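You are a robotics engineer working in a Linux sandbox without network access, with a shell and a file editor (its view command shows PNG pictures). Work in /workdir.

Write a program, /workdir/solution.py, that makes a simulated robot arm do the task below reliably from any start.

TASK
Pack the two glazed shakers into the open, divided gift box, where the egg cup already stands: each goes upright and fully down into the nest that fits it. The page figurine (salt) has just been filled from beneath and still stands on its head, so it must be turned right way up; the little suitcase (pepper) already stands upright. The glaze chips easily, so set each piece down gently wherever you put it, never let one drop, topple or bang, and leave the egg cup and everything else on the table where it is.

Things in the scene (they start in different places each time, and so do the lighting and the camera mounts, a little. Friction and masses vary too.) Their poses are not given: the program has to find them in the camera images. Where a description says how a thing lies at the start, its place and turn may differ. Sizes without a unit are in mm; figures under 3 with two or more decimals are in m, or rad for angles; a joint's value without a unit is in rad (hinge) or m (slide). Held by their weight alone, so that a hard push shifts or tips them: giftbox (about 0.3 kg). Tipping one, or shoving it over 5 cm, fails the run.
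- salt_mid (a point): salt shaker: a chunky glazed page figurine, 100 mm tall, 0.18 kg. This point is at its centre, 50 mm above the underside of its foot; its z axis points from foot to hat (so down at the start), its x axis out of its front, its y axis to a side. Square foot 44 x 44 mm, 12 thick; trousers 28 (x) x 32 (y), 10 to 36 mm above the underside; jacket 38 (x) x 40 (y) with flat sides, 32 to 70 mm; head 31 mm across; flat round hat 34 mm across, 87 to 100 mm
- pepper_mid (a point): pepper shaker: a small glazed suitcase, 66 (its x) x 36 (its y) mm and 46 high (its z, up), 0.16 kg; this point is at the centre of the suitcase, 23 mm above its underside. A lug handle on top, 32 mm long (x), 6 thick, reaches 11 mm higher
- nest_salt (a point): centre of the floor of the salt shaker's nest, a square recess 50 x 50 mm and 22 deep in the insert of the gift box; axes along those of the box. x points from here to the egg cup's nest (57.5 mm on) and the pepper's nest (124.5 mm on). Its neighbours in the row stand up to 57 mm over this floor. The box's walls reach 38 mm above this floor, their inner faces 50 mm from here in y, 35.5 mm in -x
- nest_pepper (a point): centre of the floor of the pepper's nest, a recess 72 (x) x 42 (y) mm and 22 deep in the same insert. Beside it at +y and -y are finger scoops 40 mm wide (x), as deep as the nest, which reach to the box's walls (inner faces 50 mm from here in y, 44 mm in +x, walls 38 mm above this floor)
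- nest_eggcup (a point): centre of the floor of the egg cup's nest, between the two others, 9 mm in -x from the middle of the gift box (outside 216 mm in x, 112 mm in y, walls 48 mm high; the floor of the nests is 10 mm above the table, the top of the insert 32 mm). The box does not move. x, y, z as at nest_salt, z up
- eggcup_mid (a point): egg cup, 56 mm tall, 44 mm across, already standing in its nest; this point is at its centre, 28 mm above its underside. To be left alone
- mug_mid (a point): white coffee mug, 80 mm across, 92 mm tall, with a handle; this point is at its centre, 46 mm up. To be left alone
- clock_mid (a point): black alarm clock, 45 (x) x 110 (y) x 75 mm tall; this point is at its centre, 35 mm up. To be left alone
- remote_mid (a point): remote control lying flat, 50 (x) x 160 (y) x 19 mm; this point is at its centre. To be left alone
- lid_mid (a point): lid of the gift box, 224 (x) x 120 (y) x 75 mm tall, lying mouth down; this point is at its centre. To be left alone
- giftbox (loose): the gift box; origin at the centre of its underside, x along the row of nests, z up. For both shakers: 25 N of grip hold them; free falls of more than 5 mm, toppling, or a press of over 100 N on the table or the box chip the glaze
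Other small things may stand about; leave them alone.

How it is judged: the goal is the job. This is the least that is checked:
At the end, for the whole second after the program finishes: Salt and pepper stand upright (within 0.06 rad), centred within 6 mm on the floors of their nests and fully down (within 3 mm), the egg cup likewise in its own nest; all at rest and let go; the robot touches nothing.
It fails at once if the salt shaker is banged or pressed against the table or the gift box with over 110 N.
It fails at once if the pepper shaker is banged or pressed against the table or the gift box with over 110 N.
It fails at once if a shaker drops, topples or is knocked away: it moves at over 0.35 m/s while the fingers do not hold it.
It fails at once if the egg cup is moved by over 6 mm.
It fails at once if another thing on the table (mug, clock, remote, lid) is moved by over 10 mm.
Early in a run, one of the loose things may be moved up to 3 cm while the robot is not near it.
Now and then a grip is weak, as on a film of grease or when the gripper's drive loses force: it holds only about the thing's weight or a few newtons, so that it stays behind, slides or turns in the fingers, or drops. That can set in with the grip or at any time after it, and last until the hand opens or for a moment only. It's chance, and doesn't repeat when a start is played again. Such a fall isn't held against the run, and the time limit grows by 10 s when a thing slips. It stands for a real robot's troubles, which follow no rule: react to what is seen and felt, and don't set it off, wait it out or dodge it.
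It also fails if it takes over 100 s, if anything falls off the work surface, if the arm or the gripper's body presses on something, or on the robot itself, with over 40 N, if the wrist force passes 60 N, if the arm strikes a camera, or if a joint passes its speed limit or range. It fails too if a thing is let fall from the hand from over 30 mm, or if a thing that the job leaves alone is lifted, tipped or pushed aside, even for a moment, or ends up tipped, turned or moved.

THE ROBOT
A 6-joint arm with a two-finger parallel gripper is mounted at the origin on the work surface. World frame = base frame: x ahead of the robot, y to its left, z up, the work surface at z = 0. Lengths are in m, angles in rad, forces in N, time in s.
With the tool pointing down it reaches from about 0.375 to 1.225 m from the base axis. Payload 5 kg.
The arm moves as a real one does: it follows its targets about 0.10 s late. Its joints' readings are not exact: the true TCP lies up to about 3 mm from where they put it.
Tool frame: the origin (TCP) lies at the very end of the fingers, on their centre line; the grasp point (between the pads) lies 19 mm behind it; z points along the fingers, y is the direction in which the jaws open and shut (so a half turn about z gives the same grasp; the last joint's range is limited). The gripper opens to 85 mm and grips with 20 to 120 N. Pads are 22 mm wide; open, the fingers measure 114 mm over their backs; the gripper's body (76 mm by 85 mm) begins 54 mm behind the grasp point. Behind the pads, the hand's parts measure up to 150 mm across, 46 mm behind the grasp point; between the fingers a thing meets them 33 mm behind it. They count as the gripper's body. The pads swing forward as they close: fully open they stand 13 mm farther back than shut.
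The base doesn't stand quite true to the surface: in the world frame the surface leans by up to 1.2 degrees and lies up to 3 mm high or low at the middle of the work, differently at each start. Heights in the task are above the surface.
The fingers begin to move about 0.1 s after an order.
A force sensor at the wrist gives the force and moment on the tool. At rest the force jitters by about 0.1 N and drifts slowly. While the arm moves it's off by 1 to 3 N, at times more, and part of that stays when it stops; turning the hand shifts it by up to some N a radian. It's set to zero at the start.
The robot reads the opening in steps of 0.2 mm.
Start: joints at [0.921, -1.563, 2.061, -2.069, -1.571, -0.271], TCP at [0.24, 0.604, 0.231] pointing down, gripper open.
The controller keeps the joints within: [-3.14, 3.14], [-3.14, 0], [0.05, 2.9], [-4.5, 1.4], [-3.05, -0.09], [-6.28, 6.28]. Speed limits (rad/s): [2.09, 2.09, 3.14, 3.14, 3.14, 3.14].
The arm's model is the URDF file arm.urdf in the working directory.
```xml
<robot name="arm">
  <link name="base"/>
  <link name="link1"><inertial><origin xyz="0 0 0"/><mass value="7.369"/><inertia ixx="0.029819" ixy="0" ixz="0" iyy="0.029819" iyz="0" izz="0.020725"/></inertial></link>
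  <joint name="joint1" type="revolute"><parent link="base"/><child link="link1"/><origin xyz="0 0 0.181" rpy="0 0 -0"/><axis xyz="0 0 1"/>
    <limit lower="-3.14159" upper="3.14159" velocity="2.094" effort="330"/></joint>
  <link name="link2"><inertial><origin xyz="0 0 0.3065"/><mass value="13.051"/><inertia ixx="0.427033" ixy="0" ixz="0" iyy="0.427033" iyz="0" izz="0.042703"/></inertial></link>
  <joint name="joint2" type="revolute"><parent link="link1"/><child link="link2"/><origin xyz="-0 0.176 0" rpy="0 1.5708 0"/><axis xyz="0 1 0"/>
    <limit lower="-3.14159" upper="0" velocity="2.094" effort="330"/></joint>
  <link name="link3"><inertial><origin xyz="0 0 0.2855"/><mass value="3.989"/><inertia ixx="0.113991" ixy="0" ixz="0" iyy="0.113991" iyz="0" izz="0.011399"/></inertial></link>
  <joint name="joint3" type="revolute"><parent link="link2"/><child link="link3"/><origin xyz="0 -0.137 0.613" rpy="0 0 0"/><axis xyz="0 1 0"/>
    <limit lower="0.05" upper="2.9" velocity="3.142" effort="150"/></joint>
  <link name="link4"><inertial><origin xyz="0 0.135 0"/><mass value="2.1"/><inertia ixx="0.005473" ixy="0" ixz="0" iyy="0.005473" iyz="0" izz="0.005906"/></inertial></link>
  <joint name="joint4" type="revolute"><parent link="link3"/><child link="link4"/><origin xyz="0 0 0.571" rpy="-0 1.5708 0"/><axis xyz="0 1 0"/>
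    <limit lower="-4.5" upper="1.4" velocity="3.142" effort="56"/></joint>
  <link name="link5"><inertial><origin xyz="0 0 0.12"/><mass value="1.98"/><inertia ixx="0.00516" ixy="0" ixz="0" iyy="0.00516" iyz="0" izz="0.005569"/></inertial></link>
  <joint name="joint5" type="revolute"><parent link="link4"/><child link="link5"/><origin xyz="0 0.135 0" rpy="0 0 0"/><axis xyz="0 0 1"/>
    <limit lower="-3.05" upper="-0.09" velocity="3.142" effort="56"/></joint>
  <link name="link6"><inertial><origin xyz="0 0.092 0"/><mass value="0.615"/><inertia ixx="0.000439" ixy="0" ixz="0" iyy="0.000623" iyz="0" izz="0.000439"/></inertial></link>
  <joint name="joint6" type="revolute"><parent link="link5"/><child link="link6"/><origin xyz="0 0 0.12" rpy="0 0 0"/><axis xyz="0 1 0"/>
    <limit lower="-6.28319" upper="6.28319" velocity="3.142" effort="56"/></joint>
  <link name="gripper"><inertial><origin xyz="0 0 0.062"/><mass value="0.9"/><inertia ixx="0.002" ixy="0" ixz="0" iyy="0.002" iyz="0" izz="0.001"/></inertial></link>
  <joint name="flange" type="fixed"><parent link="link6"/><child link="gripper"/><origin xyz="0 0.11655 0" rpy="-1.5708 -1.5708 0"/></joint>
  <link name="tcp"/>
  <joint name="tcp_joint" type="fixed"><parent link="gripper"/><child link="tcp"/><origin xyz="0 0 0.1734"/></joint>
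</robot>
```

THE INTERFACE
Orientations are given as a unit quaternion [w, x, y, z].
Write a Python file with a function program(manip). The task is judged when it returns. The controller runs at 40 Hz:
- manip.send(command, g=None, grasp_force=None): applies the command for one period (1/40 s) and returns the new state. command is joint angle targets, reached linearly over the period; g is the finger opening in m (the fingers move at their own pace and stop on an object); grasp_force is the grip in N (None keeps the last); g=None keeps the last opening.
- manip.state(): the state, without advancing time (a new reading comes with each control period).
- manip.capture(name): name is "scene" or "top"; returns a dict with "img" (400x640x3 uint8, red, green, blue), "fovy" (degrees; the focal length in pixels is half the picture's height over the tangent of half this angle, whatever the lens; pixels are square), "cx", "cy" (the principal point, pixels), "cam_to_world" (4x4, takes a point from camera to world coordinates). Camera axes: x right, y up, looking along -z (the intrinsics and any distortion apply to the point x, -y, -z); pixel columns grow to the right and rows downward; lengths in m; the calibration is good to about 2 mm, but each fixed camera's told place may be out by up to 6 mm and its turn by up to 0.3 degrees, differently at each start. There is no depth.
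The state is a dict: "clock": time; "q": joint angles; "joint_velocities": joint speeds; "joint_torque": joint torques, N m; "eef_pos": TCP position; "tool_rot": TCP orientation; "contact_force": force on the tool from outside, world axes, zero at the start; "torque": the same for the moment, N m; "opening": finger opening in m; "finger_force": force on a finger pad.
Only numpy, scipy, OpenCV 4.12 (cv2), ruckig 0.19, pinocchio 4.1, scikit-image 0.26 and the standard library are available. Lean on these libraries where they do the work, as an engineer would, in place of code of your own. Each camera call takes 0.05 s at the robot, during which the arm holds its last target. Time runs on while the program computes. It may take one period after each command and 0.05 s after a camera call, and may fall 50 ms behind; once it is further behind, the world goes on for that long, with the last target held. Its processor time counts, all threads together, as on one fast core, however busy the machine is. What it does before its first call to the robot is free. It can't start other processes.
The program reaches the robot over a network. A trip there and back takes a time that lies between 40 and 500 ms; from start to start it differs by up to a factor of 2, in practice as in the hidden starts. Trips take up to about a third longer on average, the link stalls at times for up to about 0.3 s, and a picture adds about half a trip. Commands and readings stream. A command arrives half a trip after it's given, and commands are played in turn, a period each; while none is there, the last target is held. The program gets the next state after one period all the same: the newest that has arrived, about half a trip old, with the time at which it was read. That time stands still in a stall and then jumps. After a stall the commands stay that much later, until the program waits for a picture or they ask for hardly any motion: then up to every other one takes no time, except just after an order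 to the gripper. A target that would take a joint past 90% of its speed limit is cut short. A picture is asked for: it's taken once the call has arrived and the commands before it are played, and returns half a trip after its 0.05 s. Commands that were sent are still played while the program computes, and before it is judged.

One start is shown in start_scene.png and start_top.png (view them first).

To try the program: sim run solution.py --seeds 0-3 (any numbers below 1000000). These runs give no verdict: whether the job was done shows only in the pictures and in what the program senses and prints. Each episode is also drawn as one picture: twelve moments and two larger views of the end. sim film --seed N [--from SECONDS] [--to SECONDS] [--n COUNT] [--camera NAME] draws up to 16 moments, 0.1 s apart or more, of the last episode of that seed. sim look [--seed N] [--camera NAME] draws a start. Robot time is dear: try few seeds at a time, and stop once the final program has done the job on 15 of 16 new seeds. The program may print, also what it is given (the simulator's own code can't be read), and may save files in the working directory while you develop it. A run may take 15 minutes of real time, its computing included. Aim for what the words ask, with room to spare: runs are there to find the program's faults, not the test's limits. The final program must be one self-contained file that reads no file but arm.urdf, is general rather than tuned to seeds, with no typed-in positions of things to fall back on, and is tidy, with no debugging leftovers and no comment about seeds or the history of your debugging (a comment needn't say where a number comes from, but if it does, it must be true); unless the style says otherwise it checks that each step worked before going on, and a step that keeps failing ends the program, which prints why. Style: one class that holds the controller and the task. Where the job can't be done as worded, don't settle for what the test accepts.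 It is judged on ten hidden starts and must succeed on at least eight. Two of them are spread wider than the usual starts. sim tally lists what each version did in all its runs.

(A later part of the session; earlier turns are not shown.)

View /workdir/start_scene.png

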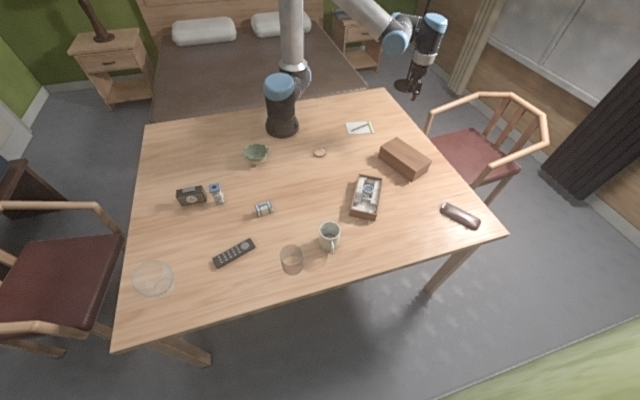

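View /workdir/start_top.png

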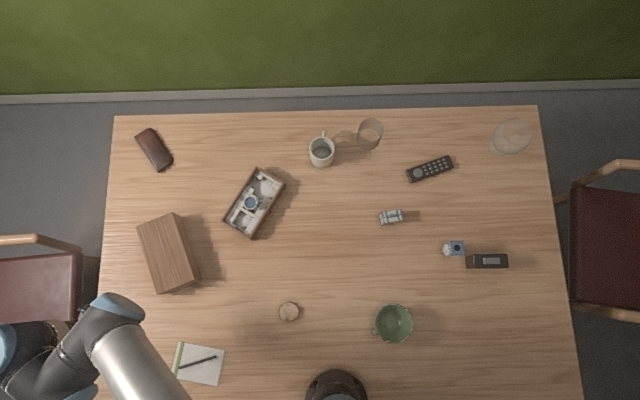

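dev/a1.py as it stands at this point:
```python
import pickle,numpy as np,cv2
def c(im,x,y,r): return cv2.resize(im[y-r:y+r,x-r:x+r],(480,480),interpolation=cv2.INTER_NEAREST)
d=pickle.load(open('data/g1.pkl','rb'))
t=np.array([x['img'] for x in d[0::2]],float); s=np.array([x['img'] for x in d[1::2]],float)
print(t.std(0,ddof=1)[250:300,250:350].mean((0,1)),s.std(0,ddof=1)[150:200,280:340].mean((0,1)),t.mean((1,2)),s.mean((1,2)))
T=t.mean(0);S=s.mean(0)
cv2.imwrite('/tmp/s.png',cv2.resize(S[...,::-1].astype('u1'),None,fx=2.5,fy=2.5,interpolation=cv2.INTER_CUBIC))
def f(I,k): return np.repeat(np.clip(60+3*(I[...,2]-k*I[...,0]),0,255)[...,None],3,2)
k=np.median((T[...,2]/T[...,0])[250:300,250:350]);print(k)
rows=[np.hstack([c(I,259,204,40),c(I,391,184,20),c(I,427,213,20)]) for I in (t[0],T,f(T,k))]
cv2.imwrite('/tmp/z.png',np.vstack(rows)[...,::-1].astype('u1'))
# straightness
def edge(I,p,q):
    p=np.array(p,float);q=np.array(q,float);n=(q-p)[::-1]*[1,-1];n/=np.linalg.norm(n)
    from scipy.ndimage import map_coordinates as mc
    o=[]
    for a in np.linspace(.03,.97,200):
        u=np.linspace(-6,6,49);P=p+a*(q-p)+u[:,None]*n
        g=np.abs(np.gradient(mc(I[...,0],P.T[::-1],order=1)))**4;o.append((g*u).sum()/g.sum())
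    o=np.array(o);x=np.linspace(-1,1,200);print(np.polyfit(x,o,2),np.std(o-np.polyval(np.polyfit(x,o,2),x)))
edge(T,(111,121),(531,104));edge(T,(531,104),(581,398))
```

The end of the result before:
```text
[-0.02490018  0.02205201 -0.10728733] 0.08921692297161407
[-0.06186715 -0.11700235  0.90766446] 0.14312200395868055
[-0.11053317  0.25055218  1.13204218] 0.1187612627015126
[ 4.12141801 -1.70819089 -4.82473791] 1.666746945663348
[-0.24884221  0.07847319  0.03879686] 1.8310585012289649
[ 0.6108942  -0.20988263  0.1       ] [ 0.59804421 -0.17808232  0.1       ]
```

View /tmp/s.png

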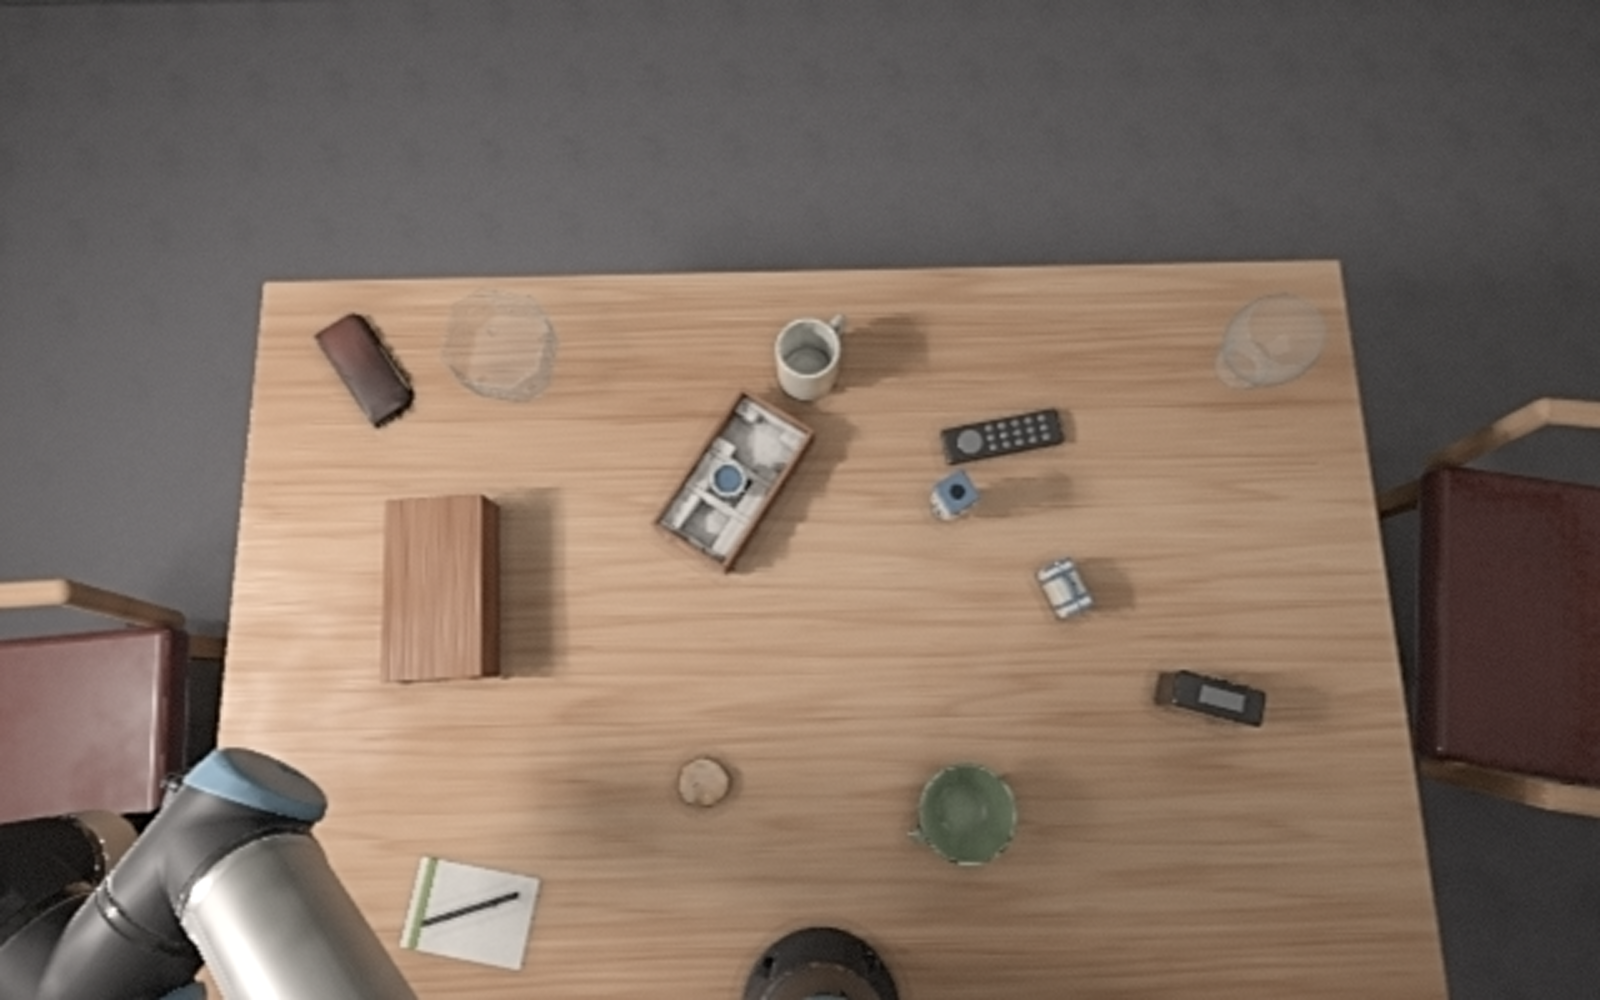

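```bash
cd /workdir; cat > dev/explore.py <<'E'
import numpy as np, pickle, pinocchio as pin
from scipy.spatial.transform import Rotation as Ro
M=pin.buildModelFromUrdf('arm.urdf');D=M.createData();F=M.getFrameId('tcp')
def fk(q): pin.framesForwardKinematics(M,D,q); return D.oMf[F].copy()
def rot(yaw,tilt): return Ro.from_euler('ZY',[yaw,np.pi+tilt]).as_matrix()
def ik(p,q):
    T=pin.SE3(rot(p[3],p[4]),np.array(p[:3]))
    for i in range(8):
        e=pin.log6(fk(q).actInv(T)).vector
        if np.abs(e).max()<1e-6:break
        q=q+np.linalg.solve(pin.computeFrameJacobian(M,D,q,F),e)
    return q
def program(m):
    s=m.state();q=s['q'].copy();T=fk(q);R=T.rotation
    P=np.r_[T.translation,np.arctan2(-R[0,1],R[1,1]),0];print(P)
    log=[];pics=[];tag=['']
    def send(g=None,f=None):
        s=m.send(q,g,f);log.append(dict(s,cmd=q.copy(),P=P.copy(),tag=tag[0]));return s
    def wait(t,g=None,f=None):
        for i in range(int(t*40)): s=send(g,f)
        return s
    def go(p,t):
        nonlocal q,P
        p0=P.copy();p=np.array(p,float)
        for u in np.linspace(0,1,int(t*40)+1)[1:]:
            P=p0+(p-p0)*u**3*(10-15*u+6*u*u);q=ik(P,q);send()
    def snap(name,cams=('top','scene')):
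        wait(.3)
        for c in cams:
            d=m.capture(c);d.update(name=name,cam=c,state=m.state(),cmd=q.copy(),P=P.copy());pics.append(d)
    def down(v,zmin):
        nonlocal q,P
        tag[0]='down';wait(.3);f0=np.mean([l['contact_force'] for l in log[-5:]],0)
        while P[2]>zmin:
            P[2]-=v/40;q=ik(P,q);s=send()
            if s['contact_force'][2]-f0[2]>4:break
        wait(.6);print('down',P,log[-1]['contact_force']-f0);tag[0]=''
    def pl(c,u,v,z):
        f=200/np.tan(np.radians(c['fovy']/2));W=c['cam_to_world'];o=W[:3,3];r=W[:3,:3]@[(u-c['cx'])/f,-(v-c['cy'])/f,-1];return o+r*(z-o[2])/r[2]
    try:
        snap('start');c=pics[0]
        a=pl(c,421.3,226.5,.046);b=pl(c,431.5,243.5,.046);pp=(a+b)/2;yp=np.arctan2(*(a-b)[1::-1])
        sp=pl(c,383,196.7,.1);a=pl(c,385,187.6,.1)-pl(c,374.2,193.7,.1);ys=np.arctan2(a[1],a[0]);print(pp,yp,sp,ys)
        Y=P[3]; near=lambda y,ref:y+np.pi*round((ref-y)/np.pi)
        yp=near(yp,-np.pi)if Y<0 else near(yp,np.pi); Z=np.pi*np.sign(Y)
        go([.55,.1,.17,Z,0],2);snap('open')
        go([.55,.05,.15,Z,.8],1.2);snap('open')
        go([pp[0],pp[1],.13,yp,0],1.7);snap('open');go([pp[0],pp[1],.02,yp,0],1.2)
        tag[0]='close'
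        for g in np.linspace(.085,.03,40): send(g,40)
        print(wait(.5,0.)['opening']);tag[0]='';snap('pepgrip')
        go([pp[0],pp[1],.15,yp,0],1);snap('pephold')
        go([.52,0,.5,Z,.8],1.5);go([.46,0,.93,Z,np.pi/2],2);snap('pep',['top'])
        def rolls(name):
            nonlocal q
            q0=q.copy()
            for a,b in((0,1.57),(1.57,-1.57),(-1.57,0)):
                for u in np.linspace(0,1,int(abs(a-b)*32)):
                    q=q0.copy();q[5]+=a+(b-a)*u**3*(10-15*u+6*u*u);send()
                if b: snap(name,['top'])
        rolls('pep')
        go([.52,0,.5,Z,.8],2);go([pp[0],pp[1],.15,yp,0],1.6);go([pp[0],pp[1],.027,yp,0],1.2);down(.008,.01)
        wait(.7,.085);go([pp[0],pp[1],.17,yp,0],1)
        ys=ys+np.pi/2*round((Z-ys)/(np.pi/2));t=.6;ax=rot(ys,t)[:,2];G=np.r_[sp[:2],.094]+ax*.014
        go([*(G-ax*.07),ys,t],1.5);snap('open');go([*G,ys,t],1)
        for g in np.linspace(.085,.035,40): send(g,40)
        print(wait(.5,0.)['opening']);go([G[0],G[1],.2,ys,t],1);snap('salthold')
        go([.52,0,.5,Z,.8],1.5);go([.44,0,.93,Z,np.pi/2],2);snap('salt',['top']);rolls('salt')
        go([.52,0,.5,Z,.8],2);go([.52,-.06,.15,Z+np.pi/2*np.sign(Y)*-1,t-np.pi/2],3);snap('salthold')
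        go([*P[:2],.028,*P[3:]],1.3);snap('saltlow');down(.008,.008);wait(.7,.07)
        ax=rot(*P[3:])[:,2];go([*(P[:3]-ax*.06+[0,0,.06]),*P[3:]],1);snap('lying');go([.3,.5,.3,Z,0],2);snap('lying')
    finally:
        pickle.dump((log,pics),open('/workdir/data/explore.pkl','wb'))
E
python3 - <<'E'
import sys;sys.path.insert(0,'dev')
import explore as e,numpy as np,pickle
d=pickle.load(open('data/g1.pkl','rb'))
class Mk:
    q=np.array([0.921,-1.563,2.061,-2.069,-1.571,-0.271]);n=0;v=np.zeros(6);lo=q;hi=q;zm=0
    def state(s):return dict(q=s.q,contact_force=np.zeros(3),opening=0)
    def send(s,q,g,f):
        s.v=np.maximum(s.v,abs(q-s.q)*40);s.q=q.copy();s.n+=1;s.lo=np.minimum(s.lo,q);s.hi=np.maximum(s.hi,q);e.fk(q);s.zm=max(s.zm,max(x.translation[2] for x in e.D.oMi));return s.state()
    def capture(s,n):return dict(d[0])
m=Mk();e.program(m);print(m.n/40,m.v,m.lo,m.hi,m.zm)
print(e.rot(np.pi,.8)[:,2])
E
```

```text
[ 0.24054525  0.60404876  0.23130384 -1.94958902  0.        ]
[ 0.49587354 -0.31868119  0.046     ] 0.46968231999607024 [ 0.61010508 -0.18214252  0.1       ] -1.0794329934839608
0
down [ 0.49587354 -0.31868119  0.0098     -2.67191033  0.        ] [0. 0. 0.]
0
down [ 0.52       -0.06        0.0078     -1.57079633 -0.97079633] [0. 0. 0.]
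58.975 [  7310.85672753 607837.61838809  44447.86228538 782724.76038949
   7311.88325956 129786.2244314 ] [-1.11524793e+02 -1.93655316e+03 -7.29101277e+02 -2.69089890e+04
 -7.58296411e+01 -5.91157018e+00] [  203.39942716 22019.96755488  1411.68977185  1853.11079817
   292.93481394  4976.42762343] 1.386313577329395
[ 7.17356091e-01 -8.78507841e-17 -6.96706709e-01]
```

```bash
cd /workdir; sed -i 's/\[.46,0,.93/[.55,.08,.91/; s/\[.44,0,.93/[.52,.08,.91/; s/\[.52,0,.5,/[.62,0.03,.5,/g' dev/explore.py; cat > dev/mock.py <<'E'
import sys;sys.path.insert(0,'dev')
import explore as e,numpy as np,pickle
d=pickle.load(open('data/g1.pkl','rb'))
class Mk:
    q=np.array([0.921,-1.563,2.061,-2.069,-1.571,-0.271]);n=0;v=np.zeros(6);lo=q;hi=q;zm=0
    def state(s):return dict(q=s.q,contact_force=np.zeros(3),opening=0)
    def send(s,q,g,f):
        s.v=np.maximum(s.v,abs(q-s.q)*40);s.q=q.copy();s.n+=1;s.lo=np.minimum(s.lo,q);s.hi=np.maximum(s.hi,q);e.fk(q);s.zm=max(s.zm,max(x.translation[2] for x in e.D.oMi));return s.state()
    def capture(s,n):print(s.q.round(2));return dict(d[0])
m=Mk();e.program(m);print(m.n/40,m.v,m.lo,m.hi,m.zm)
E
python3 dev/mock.py | uniq
```

```text
[ 0.24054525  0.60404876  0.23130384 -1.94958902  0.        ]
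[ 0.92 -1.56  2.06 -2.07 -1.57 -0.27]
[ 0.49587354 -0.31868119  0.046     ] 0.46968231999607024 [ 0.61010508 -0.18214252  0.1       ] -1.0794329934839608
[-0.14 -1.66  2.28 -2.19 -1.57 -0.14]
[-0.38 -1.59  2.76 -3.5  -1.3  -0.27]
[-0.87 -1.55  2.27 -2.28 -1.57 -1.34]
0
[-0.87 -1.37  2.34 -2.54 -1.57 -1.34]
[-0.87 -1.58  2.25 -2.24 -1.57 -1.34]
[-0.4  -2.18  1.99 -2.95 -1.18  0.  ]
[-0.4  -2.18  1.99 -2.95 -1.18  1.57]
[-0.4  -2.18  1.99 -2.95 -1.18 -1.57]
down [ 0.49587354 -0.31868119  0.0098     -2.67191033  0.        ] [0. 0. 0.]
[-0.9  -1.59  2.44 -2.54 -0.98 -1.36]
0
[-0.83 -1.64  2.35 -2.45 -0.99 -1.27]
[-0.46 -2.25  2.02 -2.91 -1.11  0.  ]
[-0.46 -2.25  2.02 -2.91 -1.11  1.57]
[-0.46 -2.25  2.02 -2.91 -1.11 -1.57]
[ 0.01 -1.44  2.41 -2.53 -2.54 -1.55]
[ 0.01 -1.16  2.45 -2.85 -2.54 -1.55]
down [ 0.52       -0.06        0.0078     -1.57079633 -0.97079633] [0. 0. 0.]
[ 0.1  -1.34  2.39 -2.47 -2.53 -1.39]
[ 0.73 -1.73  2.08 -1.92 -1.57  0.73]
58.975 [1.09514523 0.7524522  0.77567751 2.02699828 1.31752194 2.40239407] [-0.90312893 -2.25377805  1.99350131 -3.49880849 -2.54151676 -1.56999633] [ 0.921      -1.10856579  2.75793425 -1.65667653 -0.98136535  1.57000367] 0.9099999999954194
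```

```bash
cd /workdir; sim run dev/explore.py --seeds 0
```

```text
seed 0: stopped at 29.53 s: the force at the wrist passed 60 N (29.53 s)
  peaks (forces smoothed over 0.04 s; joint_speed as a share of its limit): {'wrist_N': 60.93, 'joint_speed': 0.75}
  printed:
    [ 0.24038634  0.60393093  0.23133957 -1.94958212  0.        ]
    [ 0.49587354 -0.31868119  0.046     ] 0.46968231999607024 [ 0.61010508 -0.18214252  0.1       ] -1.0794329934839608
    0.035308
seed 0 drawn, picture: /workdir/pics/film_3_0.png
1 run
```

```bash
cd /workdir; ls -la data; cat > dev/a3.py <<'E'
import pickle,numpy as np,cv2
np.set_printoptions(precision=4,suppress=True,linewidth=200)
log,pics=pickle.load(open('data/explore.pkl','rb'))
for l in log[-75:]: print(round(l['clock'],3),l['tag'],l['P'][2].round(4),l['eef_pos'],l['contact_force'].round(1),l['torque'].round(2),l['opening'],round(l['finger_force'],1))
for l in [l for l in log if l['tag']=='close'][::2]: print(round(l['clock'],3),l['P'][:3],l['eef_pos'],l['contact_force'].round(1),l['torque'].round(2),l['opening'],round(l['finger_force'],1))
print([(p['name'],p['cam']) for p in pics])
E
python3 dev/a3.py
```

View /workdir/pics/film_3_0.png

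```text
total 20968
drwxr-xr-x 2 agent agent     4096 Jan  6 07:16 .
drwxr-xr-x 5 agent agent     4096 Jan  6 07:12 ..
-rw-r--r-- 1 agent agent 12238672 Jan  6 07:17 explore.pkl
-rw-r--r-- 1 agent agent  4609719 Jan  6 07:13 g0.pkl
-rw-r--r-- 1 agent agent  4609719 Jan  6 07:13 g1.pkl
27.608  0.027 [ 0.4957 -0.3185  0.0515] [ 0.7 -0.1 -1.8] [-0.   -0.02 -0.02] 0.035308 40.0
27.642 down 0.027 [ 0.4958 -0.3186  0.0469] [ 0.2 -0.1 -1.7] [ 0.01 -0.06 -0.01] 0.035308 40.0
27.658 down 0.027 [ 0.4958 -0.3186  0.0447] [ 0.6  0.2 -2.1] [ 0.01 -0.04 -0.01] 0.035308 40.0
27.692 down 0.027 [ 0.4957 -0.3185  0.0407] [ 0.5 -0.4 -3. ] [-0.01 -0.02  0.  ] 0.035308 40.0
27.708 down 0.027 [ 0.4957 -0.3185  0.039 ] [ 0.1 -0.  -2. ] [-0.01 -0.04 -0.02] 0.035308 40.0
27.733 down 0.027 [ 0.4957 -0.3185  0.0365] [ 0.4 -0.4 -2.6] [-0.   -0.02 -0.01] 0.035308 40.0
27.767 down 0.027 [ 0.4956 -0.3184  0.0337] [ 0.5  0.1 -2. ] [-0.01 -0.04 -0.  ] 0.035308 40.0
27.783 down 0.027 [ 0.4956 -0.3184  0.0326] [ 0.3  0.4 -1.9] [ 0.01 -0.02  0.01] 0.035308 40.0
27.808 down 0.027 [ 0.4956 -0.3184  0.0311] [ 0.8 -0.  -2. ] [-0.01 -0.02  0.01] 0.035308 40.0
27.842 down 0.027 [ 0.4956 -0.3184  0.0295] [ 0.2 -0.1 -2.1] [-0.01 -0.03 -0.01] 0.035308 40.0
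27.867 down 0.027 [ 0.4956 -0.3184  0.0286] [ 0.3 -0.6 -2.1] [ 0.01 -0.05  0.02] 0.035308 40.0
27.883 down 0.027 [ 0.4956 -0.3184  0.0281] [ 0.4 -0.2 -2.4] [ 0.01 -0.03  0.01] 0.035308 40.0
27.908 down 0.027 [ 0.4956 -0.3184  0.0276] [ 0.8 -0.5 -2.1] [ 0.02 -0.02 -0.  ] 0.035308 40.0
27.933 down 0.0268 [ 0.4957 -0.3185  0.0272] [ 0.1 -0.5 -1.9] [ 0.   -0.02  0.  ] 0.035308 40.0
27.958 down 0.0266 [ 0.4957 -0.3185  0.027 ] [ 0.4 -0.3 -2.1] [-0.   -0.04  0.  ] 0.035308 40.0
27.983 down 0.0264 [ 0.4957 -0.3185  0.0269] [ 0.2 -0.4 -1.7] [ 0.01 -0.03  0.01] 0.035308 40.0
28.008 down 0.0262 [ 0.4957 -0.3185  0.0269] [ 0.3 -0.5 -1.6] [-0.01 -0.02 -0.02] 0.035308 40.0
28.042 down 0.026 [ 0.4957 -0.3185  0.0268] [ 0.4 -0.3 -1.4] [-0.01 -0.02  0.01] 0.035308 40.0
28.058 down 0.0258 [ 0.4958 -0.3186  0.0269] [ 0.6 -0.3 -1.4] [-0.02 -0.03 -0.02] 0.035308 40.0
28.083 down 0.0256 [ 0.4958 -0.3186  0.0268] [ 0.7 -0.2 -1.5] [-0.01 -0.02 -0.01] 0.035308 40.0
28.117 down 0.0254 [ 0.4958 -0.3186  0.0268] [ 0.2 -0.2 -1.4] [-0.   -0.03 -0.01] 0.035308 40.0
28.133 down 0.0252 [ 0.4958 -0.3186  0.0267] [ 0.3 -0.  -1.3] [-0.01 -0.04 -0.01] 0.035308 40.0
28.167 down 0.025 [ 0.4958 -0.3186  0.0265] [ 0.6  0.  -1.4] [-0.   -0.04  0.  ] 0.035308 40.0
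28.192 down 0.0248 [ 0.4958 -0.3186  0.0263] [ 0.2 -0.4 -1.5] [-0.01 -0.02  0.  ] 0.035308 40.0
28.208 down 0.0246 [ 0.4958 -0.3186  0.0262] [ 0.4  0.1 -1.6] [-0.01 -0.03  0.01] 0.035308 40.0
28.233 down 0.0244 [ 0.4958 -0.3186  0.026 ] [ 0.3 -0.3 -1.8] [-0.02 -0.03 -0.02] 0.035308 40.0
28.258 down 0.0242 [ 0.4958 -0.3186  0.0258] [ 0.1 -0.  -1.9] [-0.01 -0.02 -0.  ] 0.035308 40.0
28.292 down 0.024 [ 0.4958 -0.3186  0.0256] [ 0.3 -0.  -1.4] [-0.01 -0.02  0.  ] 0.035308 40.0
28.308 down 0.0238 [ 0.4958 -0.3186  0.0254] [ 0.3 -0.2 -1.6] [-0.   -0.02  0.  ] 0.035308 40.0
28.333 down 0.0236 [ 0.4958 -0.3186  0.0252] [ 0.5 -0.  -1.5] [-0.01 -0.03 -0.01] 0.035308 40.0
28.367 down 0.0234 [ 0.4958 -0.3186  0.025 ] [ 0.4 -0.2 -1.4] [-0.   -0.05 -0.  ] 0.035308 40.0
28.383 down 0.0232 [ 0.4958 -0.3186  0.0248] [ 0.7 -0.3 -1.5] [-0.   -0.03 -0.02] 0.035308 40.0
28.408 down 0.023 [ 0.4958 -0.3186  0.0246] [ 0.5 -0.4 -1.4] [ 0.   -0.05 -0.01] 0.035308 40.0
28.417 down 0.0228 [ 0.4958 -0.3186  0.0246] [ 0.2 -0.1 -1.2] [ 0.01 -0.03 -0.02] 0.035308 40.0
28.417 down 0.0226 [ 0.4958 -0.3186  0.0246] [ 0.2 -0.1 -1.2] [ 0.01 -0.03 -0.02] 0.035308 40.0
28.417 down 0.0224 [ 0.4958 -0.3186  0.0246] [ 0.2 -0.1 -1.2] [ 0.01 -0.03 -0.02] 0.035308 40.0
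28.417 down 0.0222 [ 0.4958 -0.3186  0.0246] [ 0.2 -0.1 -1.2] [ 0.01 -0.03 -0.02] 0.035308 40.0
28.417 down 0.022 [ 0.4958 -0.3186  0.0246] [ 0.2 -0.1 -1.2] [ 0.01 -0.03 -0.02] 0.035308 40.0
28.417 down 0.0218 [ 0.4958 -0.3186  0.0246] [ 0.2 -0.1 -1.2] [ 0.01 -0.03 -0.02] 0.035308 40.0
28.417 down 0.0216 [ 0.4958 -0.3186  0.0246] [ 0.2 -0.1 -1.2] [ 0.01 -0.03 -0.02] 0.035308 40.0
28.417 down 0.0214 [ 0.4958 -0.3186  0.0246] [ 0.2 -0.1 -1.2] [ 0.01 -0.03 -0.02] 0.035308 40.0
28.417 down 0.0212 [ 0.4958 -0.3186  0.0246] [ 0.2 -0.1 -1.2] [ 0.01 -0.03 -0.02] 0.035308 40.0
28.417 down 0.021 [ 0.4958 -0.3186  0.0246] [ 0.2 -0.1 -1.2] [ 0.01 -0.03 -0.02] 0.035308 40.0
28.692 down 0.0208 [ 0.4958 -0.3186  0.0231] [ 0.6 -0.2 -1.6] [ 0.01 -0.03  0.01] 0.035308 40.0
28.708 down 0.0206 [ 0.4958 -0.3186  0.0231] [ 0.7 -0.2 -1.8] [-0.01 -0.04 -0.01] 0.035308 40.0
28.742 down 0.0204 [ 0.4958 -0.3186  0.0231] [ 0.6 -0.3 -1.6] [-0.01 -0.06  0.  ] 0.035308 40.0
28.758 down 0.0202 [ 0.4958 -0.3186  0.0231] [ 0.7 -0.1 -1.5] [ 0.   -0.02 -0.01] 0.035308 40.0
28.783 down 0.02 [ 0.4958 -0.3186  0.0231] [ 0.6 -0.2 -1.4] [ 0.01 -0.03 -0.01] 0.035308 40.0
28.817 down 0.0198 [ 0.4958 -0.3186  0.023 ] [ 0.7 -0.4 -1.8] [ 0.01 -0.03 -0.01] 0.035308 40.0
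28.842 down 0.0196 [ 0.4958 -0.3186  0.0228] [ 0.6 -0.1 -1.7] [ 0.01 -0.02 -0.01] 0.035308 40.0
28.858 down 0.0194 [ 0.4958 -0.3186  0.0227] [ 0.6 -0.  -1.5] [ 0.   -0.03 -0.01] 0.035308 40.0
28.883 down 0.0192 [ 0.4958 -0.3186  0.0225] [ 0.4 -0.4 -1.5] [ 0.01 -0.03  0.01] 0.035308 40.0
28.917 down 0.019 [ 0.4958 -0.3186  0.0223] [ 0.5 -0.4 -1.7] [-0.   -0.03 -0.01] 0.035308 40.0
28.933 down 0.0188 [ 0.4958 -0.3186  0.0222] [ 0.7 -0.2 -1.6] [-0.02 -0.04 -0.01] 0.035308 40.0
28.967 down 0.0186 [ 0.4958 -0.3186  0.0219] [ 0.9 -0.1 -1.3] [-0.01 -0.04 -0.  ] 0.035308 40.0
28.983 down 0.0184 [ 0.4958 -0.3186  0.0218] [ 0.8 -0.2 -1.6] [-0.01 -0.02 -0.01] 0.035308 40.0
29.017 down 0.0182 [ 0.4958 -0.3186  0.0215] [ 0.8 -0.1 -1.2] [-0.02 -0.03  0.  ] 0.035308 40.0
29.033 down 0.018 [ 0.4958 -0.3186  0.0214] [ 0.5 -0.2 -1.5] [-0.   -0.03  0.  ] 0.035308 40.0
29.058 down 0.0178 [ 0.4958 -0.3186  0.0212] [ 0.5 -0.  -1.3] [-0.02 -0.04 -0.01] 0.035308 40.0
29.083 down 0.0176 [ 0.4958 -0.3186  0.021 ] [ 0.5 -0.3 -1.4] [ 0.01 -0.03  0.  ] 0.035308 40.0
29.108 down 0.0174 [ 0.4958 -0.3186  0.0208] [ 0.5 -0.4 -1.4] [-0.01 -0.04  0.01] 0.035308 40.0
29.133 down 0.0172 [ 0.4958 -0.3186  0.0206] [ 0.6 -0.4 -1.4] [-0.01 -0.03 -0.  ] 0.035308 40.0
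29.158 down 0.017 [ 0.4958 -0.3186  0.0204] [ 1.  -0.7 -1.4] [-0.02 -0.02 -0.02] 0.035308 40.0
29.183 down 0.0168 [ 0.4958 -0.3186  0.0202] [-1.3  1.   9.9] [ 0.62  0.54 -0.  ] 0.035308 41.5
29.208 down 0.0168 [ 0.496  -0.3188  0.0202] [-1.8  1.8 13.9] [0.94 0.8  0.  ] 0.035308 42.0
29.242 down 0.0168 [ 0.4961 -0.319   0.0201] [-2.7  2.5 18.7] [ 1.21  1.05 -0.01] 0.035308 42.7
29.258 down 0.0168 [ 0.4962 -0.3191  0.0201] [-3.2  3.3 21.6] [ 1.36  1.2  -0.  ] 0.035308 43.0
29.283 down 0.0168 [ 0.4963 -0.3192  0.0201] [-3.8  3.5 25.3] [1.59 1.41 0.  ] 0.035308 43.6
29.317 down 0.0168 [ 0.4965 -0.3194  0.02  ] [-4.5  4.5 31.1] [ 1.88  1.69 -0.  ] 0.035308 44.3
29.342 down 0.0168 [ 0.4966 -0.3195  0.02  ] [-5.   5.4 35. ] [ 2.11  1.9  -0.  ] 0.035308 44.8
29.367 down 0.0168 [ 0.4967 -0.3196  0.02  ] [-5.6  5.6 38.9] [ 2.31  2.09 -0.02] 0.035308 45.3
29.383 down 0.0168 [ 0.4968 -0.3197  0.02  ] [-6.   5.9 41.2] [ 2.46  2.23 -0.01] 0.035308 45.6
29.417 down 0.0168 [ 0.4969 -0.3199  0.0199] [-6.7  6.8 46.8] [ 2.7   2.49 -0.  ] 0.035308 46.3
29.433 down 0.0168 [ 0.497  -0.32    0.0199] [-7.3  7.1 49.4] [ 2.87  2.63 -0.02] 0.035308 46.7
29.458 down 0.0168 [ 0.4971 -0.3201  0.0199] [-8.   8.1 53. ] [ 3.06  2.83 -0.01] 0.035308 47.2
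8.908 [ 0.4959 -0.3187  0.02  ] [ 0.4957 -0.3185  0.023 ] [ 0.5 -0.7 -0.5] [-0.01 -0.03 -0.  ] 0.08536 0.0
8.958 [ 0.4959 -0.3187  0.02  ] [ 0.4957 -0.3185  0.0213] [ 0.4 -0.8 -0.5] [-0.03 -0.02 -0.  ] 0.08536 0.0
9.017 [ 0.4959 -0.3187  0.02  ] [ 0.4958 -0.3186  0.0203] [ 0.3 -0.4 -0.1] [-0.02 -0.03  0.01] 0.08536 0.0
9.067 [ 0.4959 -0.3187  0.02  ] [ 0.4958 -0.3186  0.02  ] [ 0.2 -0.6 -0.2] [-0.01 -0.01 -0.01] 0.08536 0.0
9.117 [ 0.4959 -0.3187  0.02  ] [ 0.4958 -0.3186  0.02  ] [ 0.3 -0.6 -0.2] [-0.02 -0.02 -0.01] 0.085166 0.0
9.167 [ 0.4959 -0.3187  0.02  ] [ 0.4958 -0.3187  0.02  ] [ 0.3 -0.5 -0. ] [-0.03 -0.03 -0.01] 0.08245 0.0
9.217 [ 0.4959 -0.3187  0.02  ] [ 0.4959 -0.3187  0.02  ] [ 0.3 -0.7  0. ] [-0.02 -0.01 -0.01] 0.079734 0.0
9.267 [ 0.4959 -0.3187  0.02  ] [ 0.4959 -0.3187  0.02  ] [ 0.5 -0.4  0.1] [-0.03 -0.01 -0.01] 0.076824 0.0
9.308 [ 0.4959 -0.3187  0.02  ] [ 0.4959 -0.3187  0.02  ] [ 0.4 -0.7  0. ] [-0.01 -0.03 -0.  ] 0.07430199999999999 0.0
9.358 [ 0.4959 -0.3187  0.02  ] [ 0.4959 -0.3187  0.02  ] [ 0.3 -0.4 -0.1] [-0.02 -0.01  0.01] 0.071392 0.0
9.408 [ 0.4959 -0.3187  0.02  ] [ 0.4959 -0.3187  0.02  ] [ 0.3 -0.4  0. ] [-0.03 -0.03 -0.  ] 0.068676 0.0
9.45 [ 0.4959 -0.3187  0.02  ] [ 0.4959 -0.3187  0.02  ] [ 0.3 -0.5 -0.2] [-0.01 -0.02 -0.01] 0.066348 0.0
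9.45 [ 0.4959 -0.3187  0.02  ] [ 0.4959 -0.3187  0.02  ] [ 0.3 -0.5 -0.2] [-0.01 -0.02 -0.01] 0.066348 0.0
9.558 [ 0.4959 -0.3187  0.02  ] [ 0.4959 -0.3187  0.02  ] [ 0.5 -0.3  0.1] [-0.02 -0.03 -0.  ] 0.06014 0.0
9.617 [ 0.4959 -0.3187  0.02  ] [ 0.4959 -0.3187  0.02  ] [ 0.4 -0.5 -0. ] [-0.02 -0.02 -0.  ] 0.057035999999999996 0.0
9.667 [ 0.4959 -0.3187  0.02  ] [ 0.4959 -0.3187  0.02  ] [ 0.1 -0.6 -0. ] [-0.03 -0.03 -0.01] 0.056842 0.0
9.717 [ 0.4959 -0.3187  0.02  ] [ 0.4959 -0.3187  0.02  ] [ 0.3 -0.5 -0. ] [-0.01 -0.03  0.01] 0.054514 0.0
9.758 [ 0.4959 -0.3187  0.02  ] [ 0.4959 -0.3187  0.02  ] [ 0.2 -0.6  0. ] [-0.01 -0.01  0.02] 0.052186 0.0
9.808 [ 0.4959 -0.3187  0.02  ] [ 0.4959 -0.3187  0.02  ] [ 0.3 -0.7 -0. ] [-0.01 -0.02  0.01] 0.04947 0.0
9.858 [ 0.4959 -0.3187  0.02  ] [ 0.4959 -0.3187  0.02  ] [ 0.1 -0.5 -0.2] [-0.03 -0.03 -0.01] 0.04656 0.0
9.908 [ 0.4959 -0.3187  0.02  ] [ 0.4959 -0.3187  0.02  ] [ 0.3 -0.7  0.2] [-0.1  -0.08 -0.02] 0.04365 0.3
9.958 [ 0.4959 -0.3187  0.02  ] [ 0.4959 -0.3187  0.0201] [ 0.7 -1.1  0.7] [-0.24 -0.15 -0.01] 0.040934 0.6
10.008 [ 0.4959 -0.3187  0.02  ] [ 0.4959 -0.3188  0.0201] [ 0.4 -0.8  0.4] [-0.16 -0.12 -0.02] 0.038024 0.5
10.067 [ 0.4959 -0.3187  0.02  ] [ 0.496  -0.3188  0.0201] [-0.3  0.2 10.3] [0.44 0.36 0.01] 0.035308 39.5
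10.108 [ 0.4959 -0.3187  0.02  ] [ 0.4961 -0.3189  0.0203] [ 0.5 -0.6  5. ] [-0.04 -0.05 -0.  ] 0.035308 40.3
10.158 [ 0.4959 -0.3187  0.02  ] [ 0.4961 -0.3189  0.0203] [ 0.7 -0.3  4.7] [ 0.08 -0.01 -0.01] 0.035308 40.4
10.208 [ 0.4959 -0.3187  0.02  ] [ 0.4961 -0.3189  0.0203] [ 0.6 -0.3  4.4] [ 0.08  0.   -0.  ] 0.035308 40.4
10.267 [ 0.4959 -0.3187  0.02  ] [ 0.4961 -0.3189  0.0203] [ 0.6 -0.1  4.4] [ 0.09  0.01 -0.02] 0.035308 40.4
10.308 [ 0.4959 -0.3187  0.02  ] [ 0.4961 -0.3189  0.0203] [ 0.6 -0.5  4.3] [0.08 0.01 0.01] 0.035308 40.4
10.358 [ 0.4959 -0.3187  0.02  ] [ 0.4961 -0.3189  0.0203] [ 0.6 -0.5  4.6] [ 0.09  0.02 -0.02] 0.035308 40.4
[('start', 'top'), ('start', 'scene'), ('open', 'top'), ('open', 'scene'), ('open', 'top'), ('open', 'scene'), ('open', 'top'), ('open', 'scene'), ('pepgrip', 'top'), ('pepgrip', 'scene'), ('pephold', 'top'), ('pephold', 'scene'), ('pep', 'top'), ('pep', 'top'), ('pep', 'top')]
```

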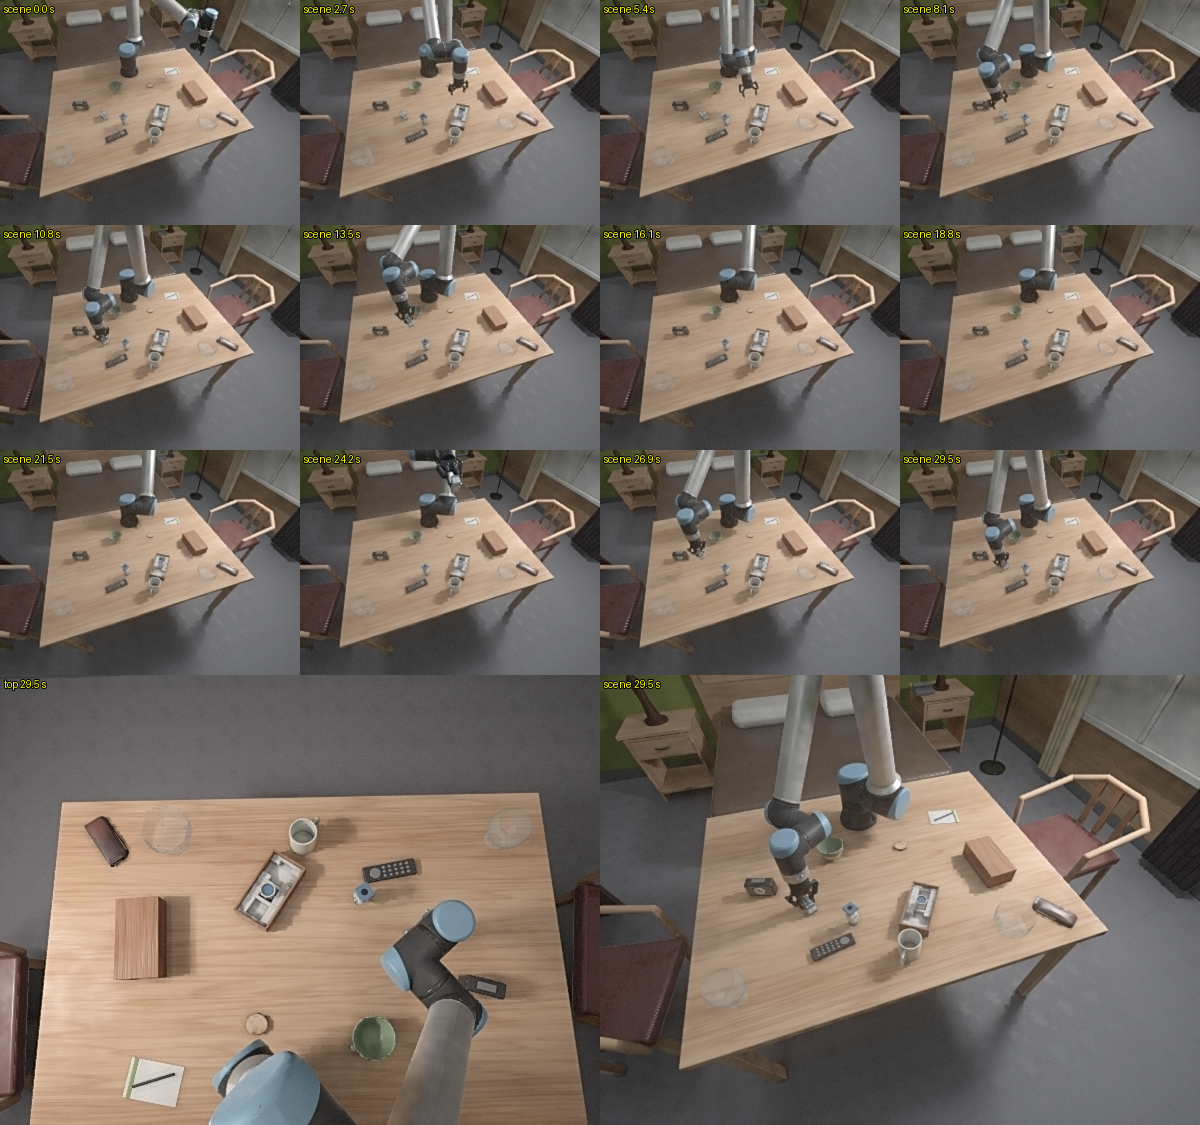

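```bash
cd /workdir; cat > dev/a4.py <<'E'
import pickle,numpy as np,cv2,sys
log,pics=pickle.load(open(sys.argv[1],'rb'))
def proj(c,p):
    f=200/np.tan(np.radians(c['fovy']/2));W=c['cam_to_world'];x=W[:3,:3].T@(p-W[:3,3]);return c['cx']+f*x[0]/-x[2],c['cy']-f*x[1]/-x[2],f/-x[2]
o=[]
for p in pics[2:]:
    u,v,s=proj(p,p['state']['eef_pos']);r=.09*s;k=200/r
    im=cv2.warpAffine(p['img'][...,::-1].copy(),np.array([[k,0,200-k*u],[0,k,200-k*v]]),(400,400),flags=cv2.INTER_CUBIC)
    cv2.circle(im,(200,200),2,(0,0,255));cv2.putText(im,p['name']+' '+p['cam'],(5,15),0,.5,(0,255,255));o.append(im)
while len(o)%5:o.append(o[0]*0)
cv2.imwrite('/tmp/z.png',np.vstack([np.hstack(o[i:i+5]) for i in range(0,len(o),5)]))
E
python3 dev/a4.py data/explore.pkl
```

View /tmp/z.png

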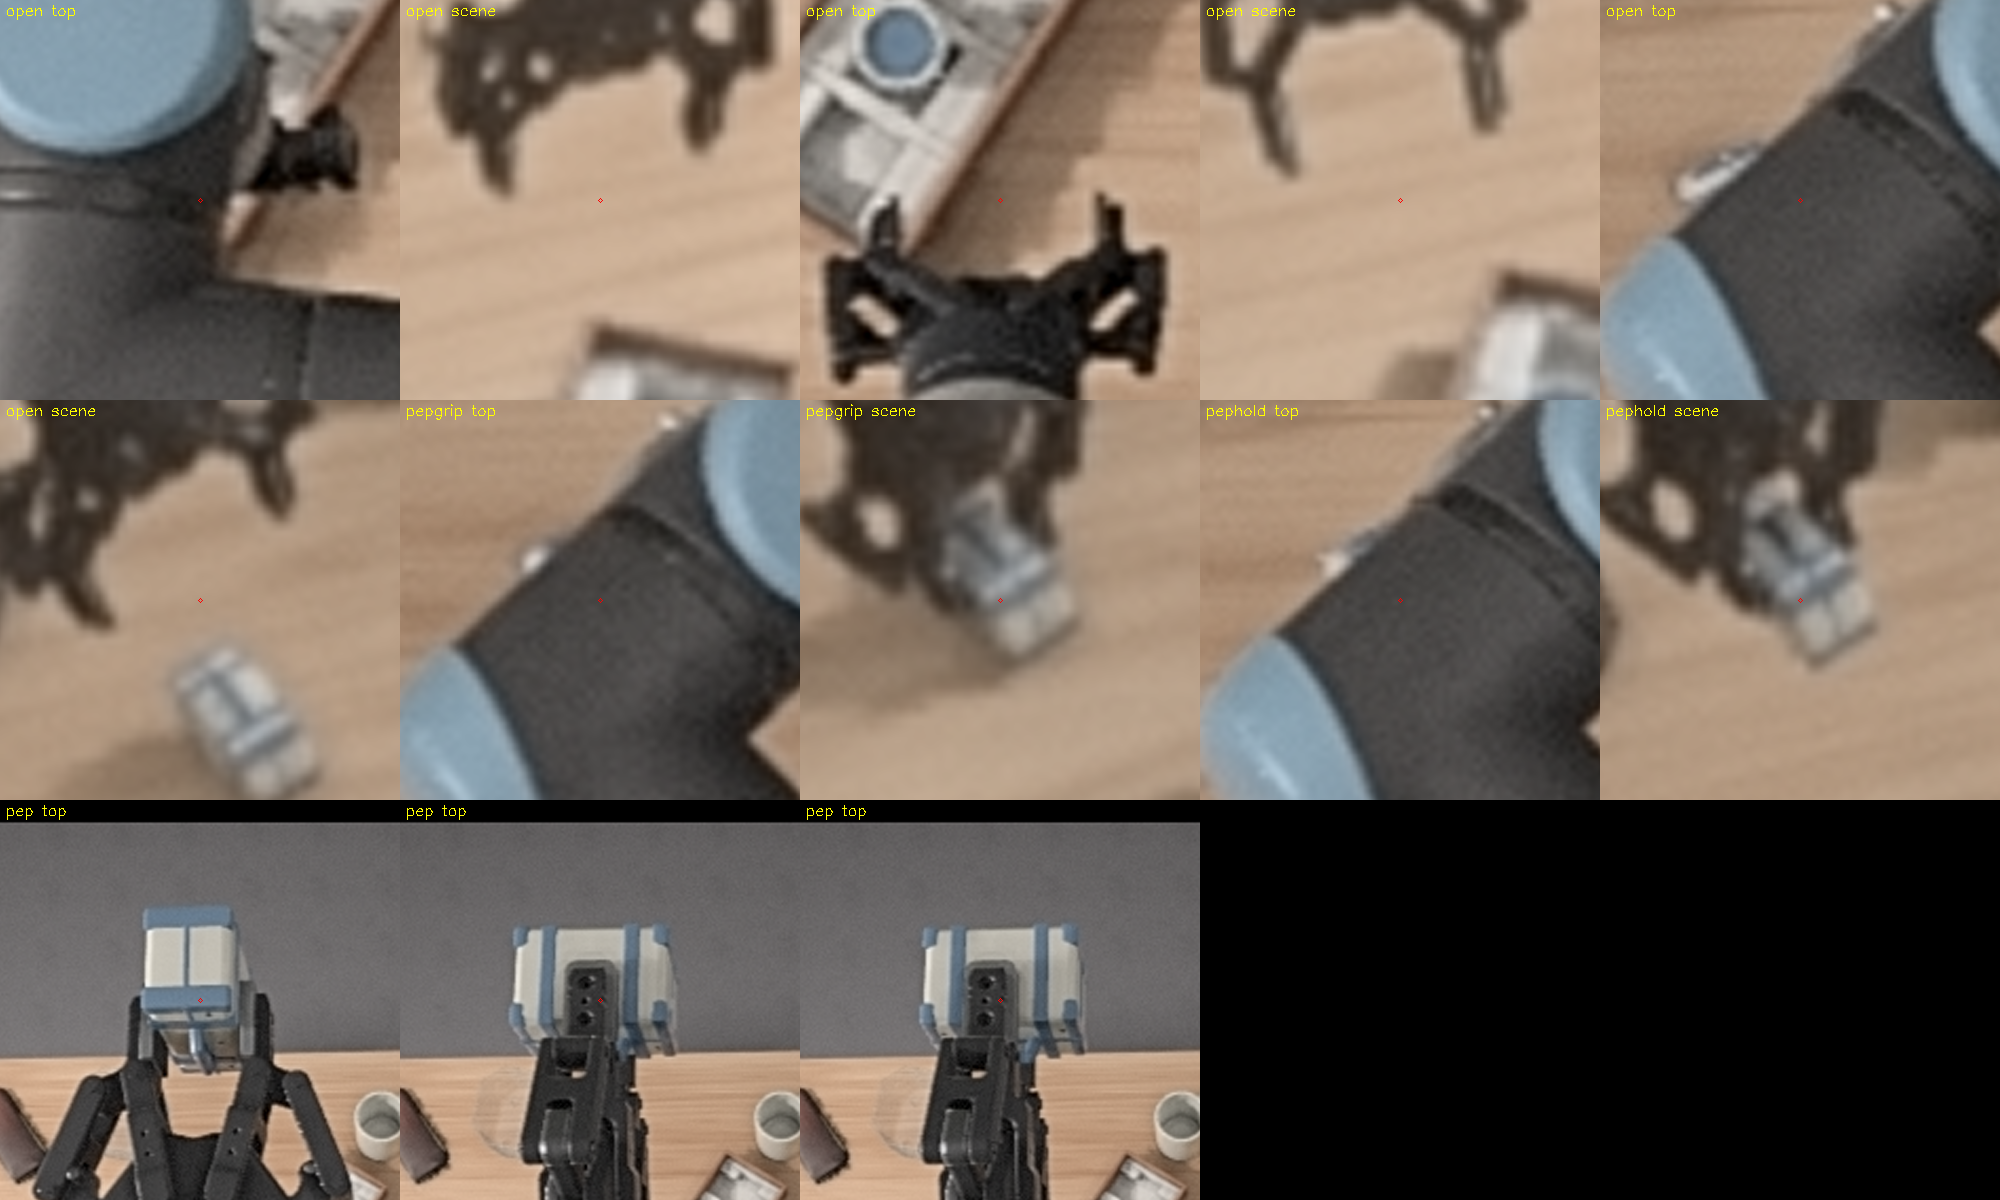

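```bash
cd /workdir; python3 - <<'E'
s=open('dev/explore.py').read()
a=s.index("        snap('start')");b=s.index("    finally")
s=s[:a]+'''        import cv2
        snap('start');Z=-np.pi
        def rolls(name,L=((0,1.57),(1.57,-1.57),(-1.57,0))):
            nonlocal q
            q0=q.copy()
            for a,b in L:
                for u in np.linspace(0,1,int(abs(a-b)*32)+2):
                    q=q0.copy();q[5]+=a+(b-a)*u**3*(10-15*u+6*u*u);send()
                if b: snap(name,['top'])
        go([.55,.42,.2,Z,.9],1.5);snap('open')
        go([.55,.0,.15,Z,.9],1.4);snap('open')
        go([.6,-.4,.16,Z,.9],1.4);snap('open')
        go([.62,0.03,.5,Z,.8],1.5);go([.55,.05,.91,Z,np.pi/2],1.5);snap('gr',['top']);rolls('gr',((0,1.57),(1.57,0)))
        go([.62,0.03,.5,Z,.8],1.5);go([.5,.3,.25,Z,0],1.5);snap('look');c=pics[-2]
        I=c['img'].astype(float);k=((I[...,2]-I[...,0])>12).astype('u1');k[:170]=0;k[220:]=0;k[:,:355]=0;k[:,410:]=0
        n,lab,st,ce=cv2.connectedComponentsWithStats(k);j=1+st[1:,4].argmax();v,u=np.nonzero(lab==j)
        W=np.array([pl(c,a,b,.1)[:2] for a,b in zip(u,v)],'f4');sp,wh,an=cv2.minAreaRect(W);ys=np.radians(an);print(sp,wh,an)
        ys=ys+np.pi/2*round((Z-ys)/(np.pi/2));t=.6;ax=rot(ys,t)[:,2];G=np.r_[sp[:2],.094]+ax*.014
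        go([*(G-ax*.07),ys,t],1.7);snap('open');go([*G,ys,t],1);tag[0]='close'
        for g in np.linspace(.085,.035,40): send(g,40)
        print(wait(.5,0.)['opening']);tag[0]='';go([G[0],G[1],.2,ys,t],1);snap('salthold')
        go([.62,0.03,.5,Z,.8],1.5);go([.53,.05,.89,Z,np.pi/2],1.6);snap('salt',['top']);rolls('salt')
        go([.57,.05,.91,Z,np.pi/2-t],1);snap('salt',['top']);go([.53,.05,.89,Z,np.pi/2],1)
        go([.62,0.03,.5,Z,.8],1.6);go([.5,-.06,.15,Z+np.pi/2,t-np.pi/2],3);snap('salthold')
        go([*P[:2],.025,*P[3:]],1.3);snap('saltlow');down(.008,.005);tag[0]='rel';wait(.7,.07)
        ax=rot(*P[3:])[:,2];go([*(P[:3]-ax*.06+[0,0,.06]),*P[3:]],1);snap('lying');go([.4,.45,.3,Z,0],2);snap('lying')
'''+s[b:]
s=s.replace("P[2]-=v/40;q=ik(P,q);s=send()","P[2]=min(P[2],max(P[2]-v/40,log[-1]['eef_pos'][2]-.001));q=ik(P,q);s=send()").replace(">4:break",">2:P[2]=s['eef_pos'][2];q=ik(P,q);break").replace('explore.pkl','explore2.pkl')
open('dev/explore.py','w').write(s)
E
sed -i "s/return dict(q=s.q,/return dict(eef_pos=np.zeros(3),q=s.q,/" dev/mock.py; python3 dev/mock.py | uniq | tail -22
```

```text
[ 0.24054525  0.60404876  0.23130384 -1.94958902  0.        ]
[ 0.92 -1.56  2.06 -2.07 -1.57 -0.27]
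[ 0.58 -1.37  2.4  -3.41 -2.02  0.39]
[-0.57 -1.51  2.81 -3.68 -1.13 -0.38]
[-1.14 -1.36  2.41 -3.1  -0.78 -0.94]
[-0.53 -2.2   2.   -2.94 -1.04  0.  ]
[-0.53 -2.2   2.   -2.94 -1.04  1.57]
[ 0.24 -1.7   2.15 -2.02 -1.57  0.24]
(0.6104040145874023, -0.17891483008861542) (0.03563550487160683, 0.03703143075108528) 30.03568458557129
[-0.9  -1.58  2.43 -2.51 -0.98 -1.39]
0
[-0.82 -1.64  2.35 -2.43 -0.99 -1.3 ]
[-0.58 -2.25  2.05 -2.94 -0.99  0.  ]
[-0.58 -2.25  2.05 -2.94 -0.99  1.57]
[-0.58 -2.25  2.05 -2.94 -0.99 -1.57]
[-0.4  -2.07  1.6  -2.03 -1.25 -0.23]
[ 0.01 -1.46  2.45 -2.54 -2.54 -1.55]
[ 0.01 -1.16  2.49 -2.88 -2.54 -1.55]
down [ 0.5        -0.06        0.0048     -1.57079633 -0.97079633] [0. 0. 0.]
[ 0.11 -1.36  2.43 -2.48 -2.53 -1.38]
[ 0.55 -1.7   2.06 -1.93 -1.57  0.55]
46.475 [1.72176985 1.1353241  0.8684506  1.81610973 1.34825535 2.33153079] [-1.144302   -2.25567287  1.60193729 -3.71703292 -2.54151059 -1.56999633] [ 0.921      -1.11198648  2.81037351 -1.67492232 -0.77680164  1.57000367] 1.0737180850238603
```

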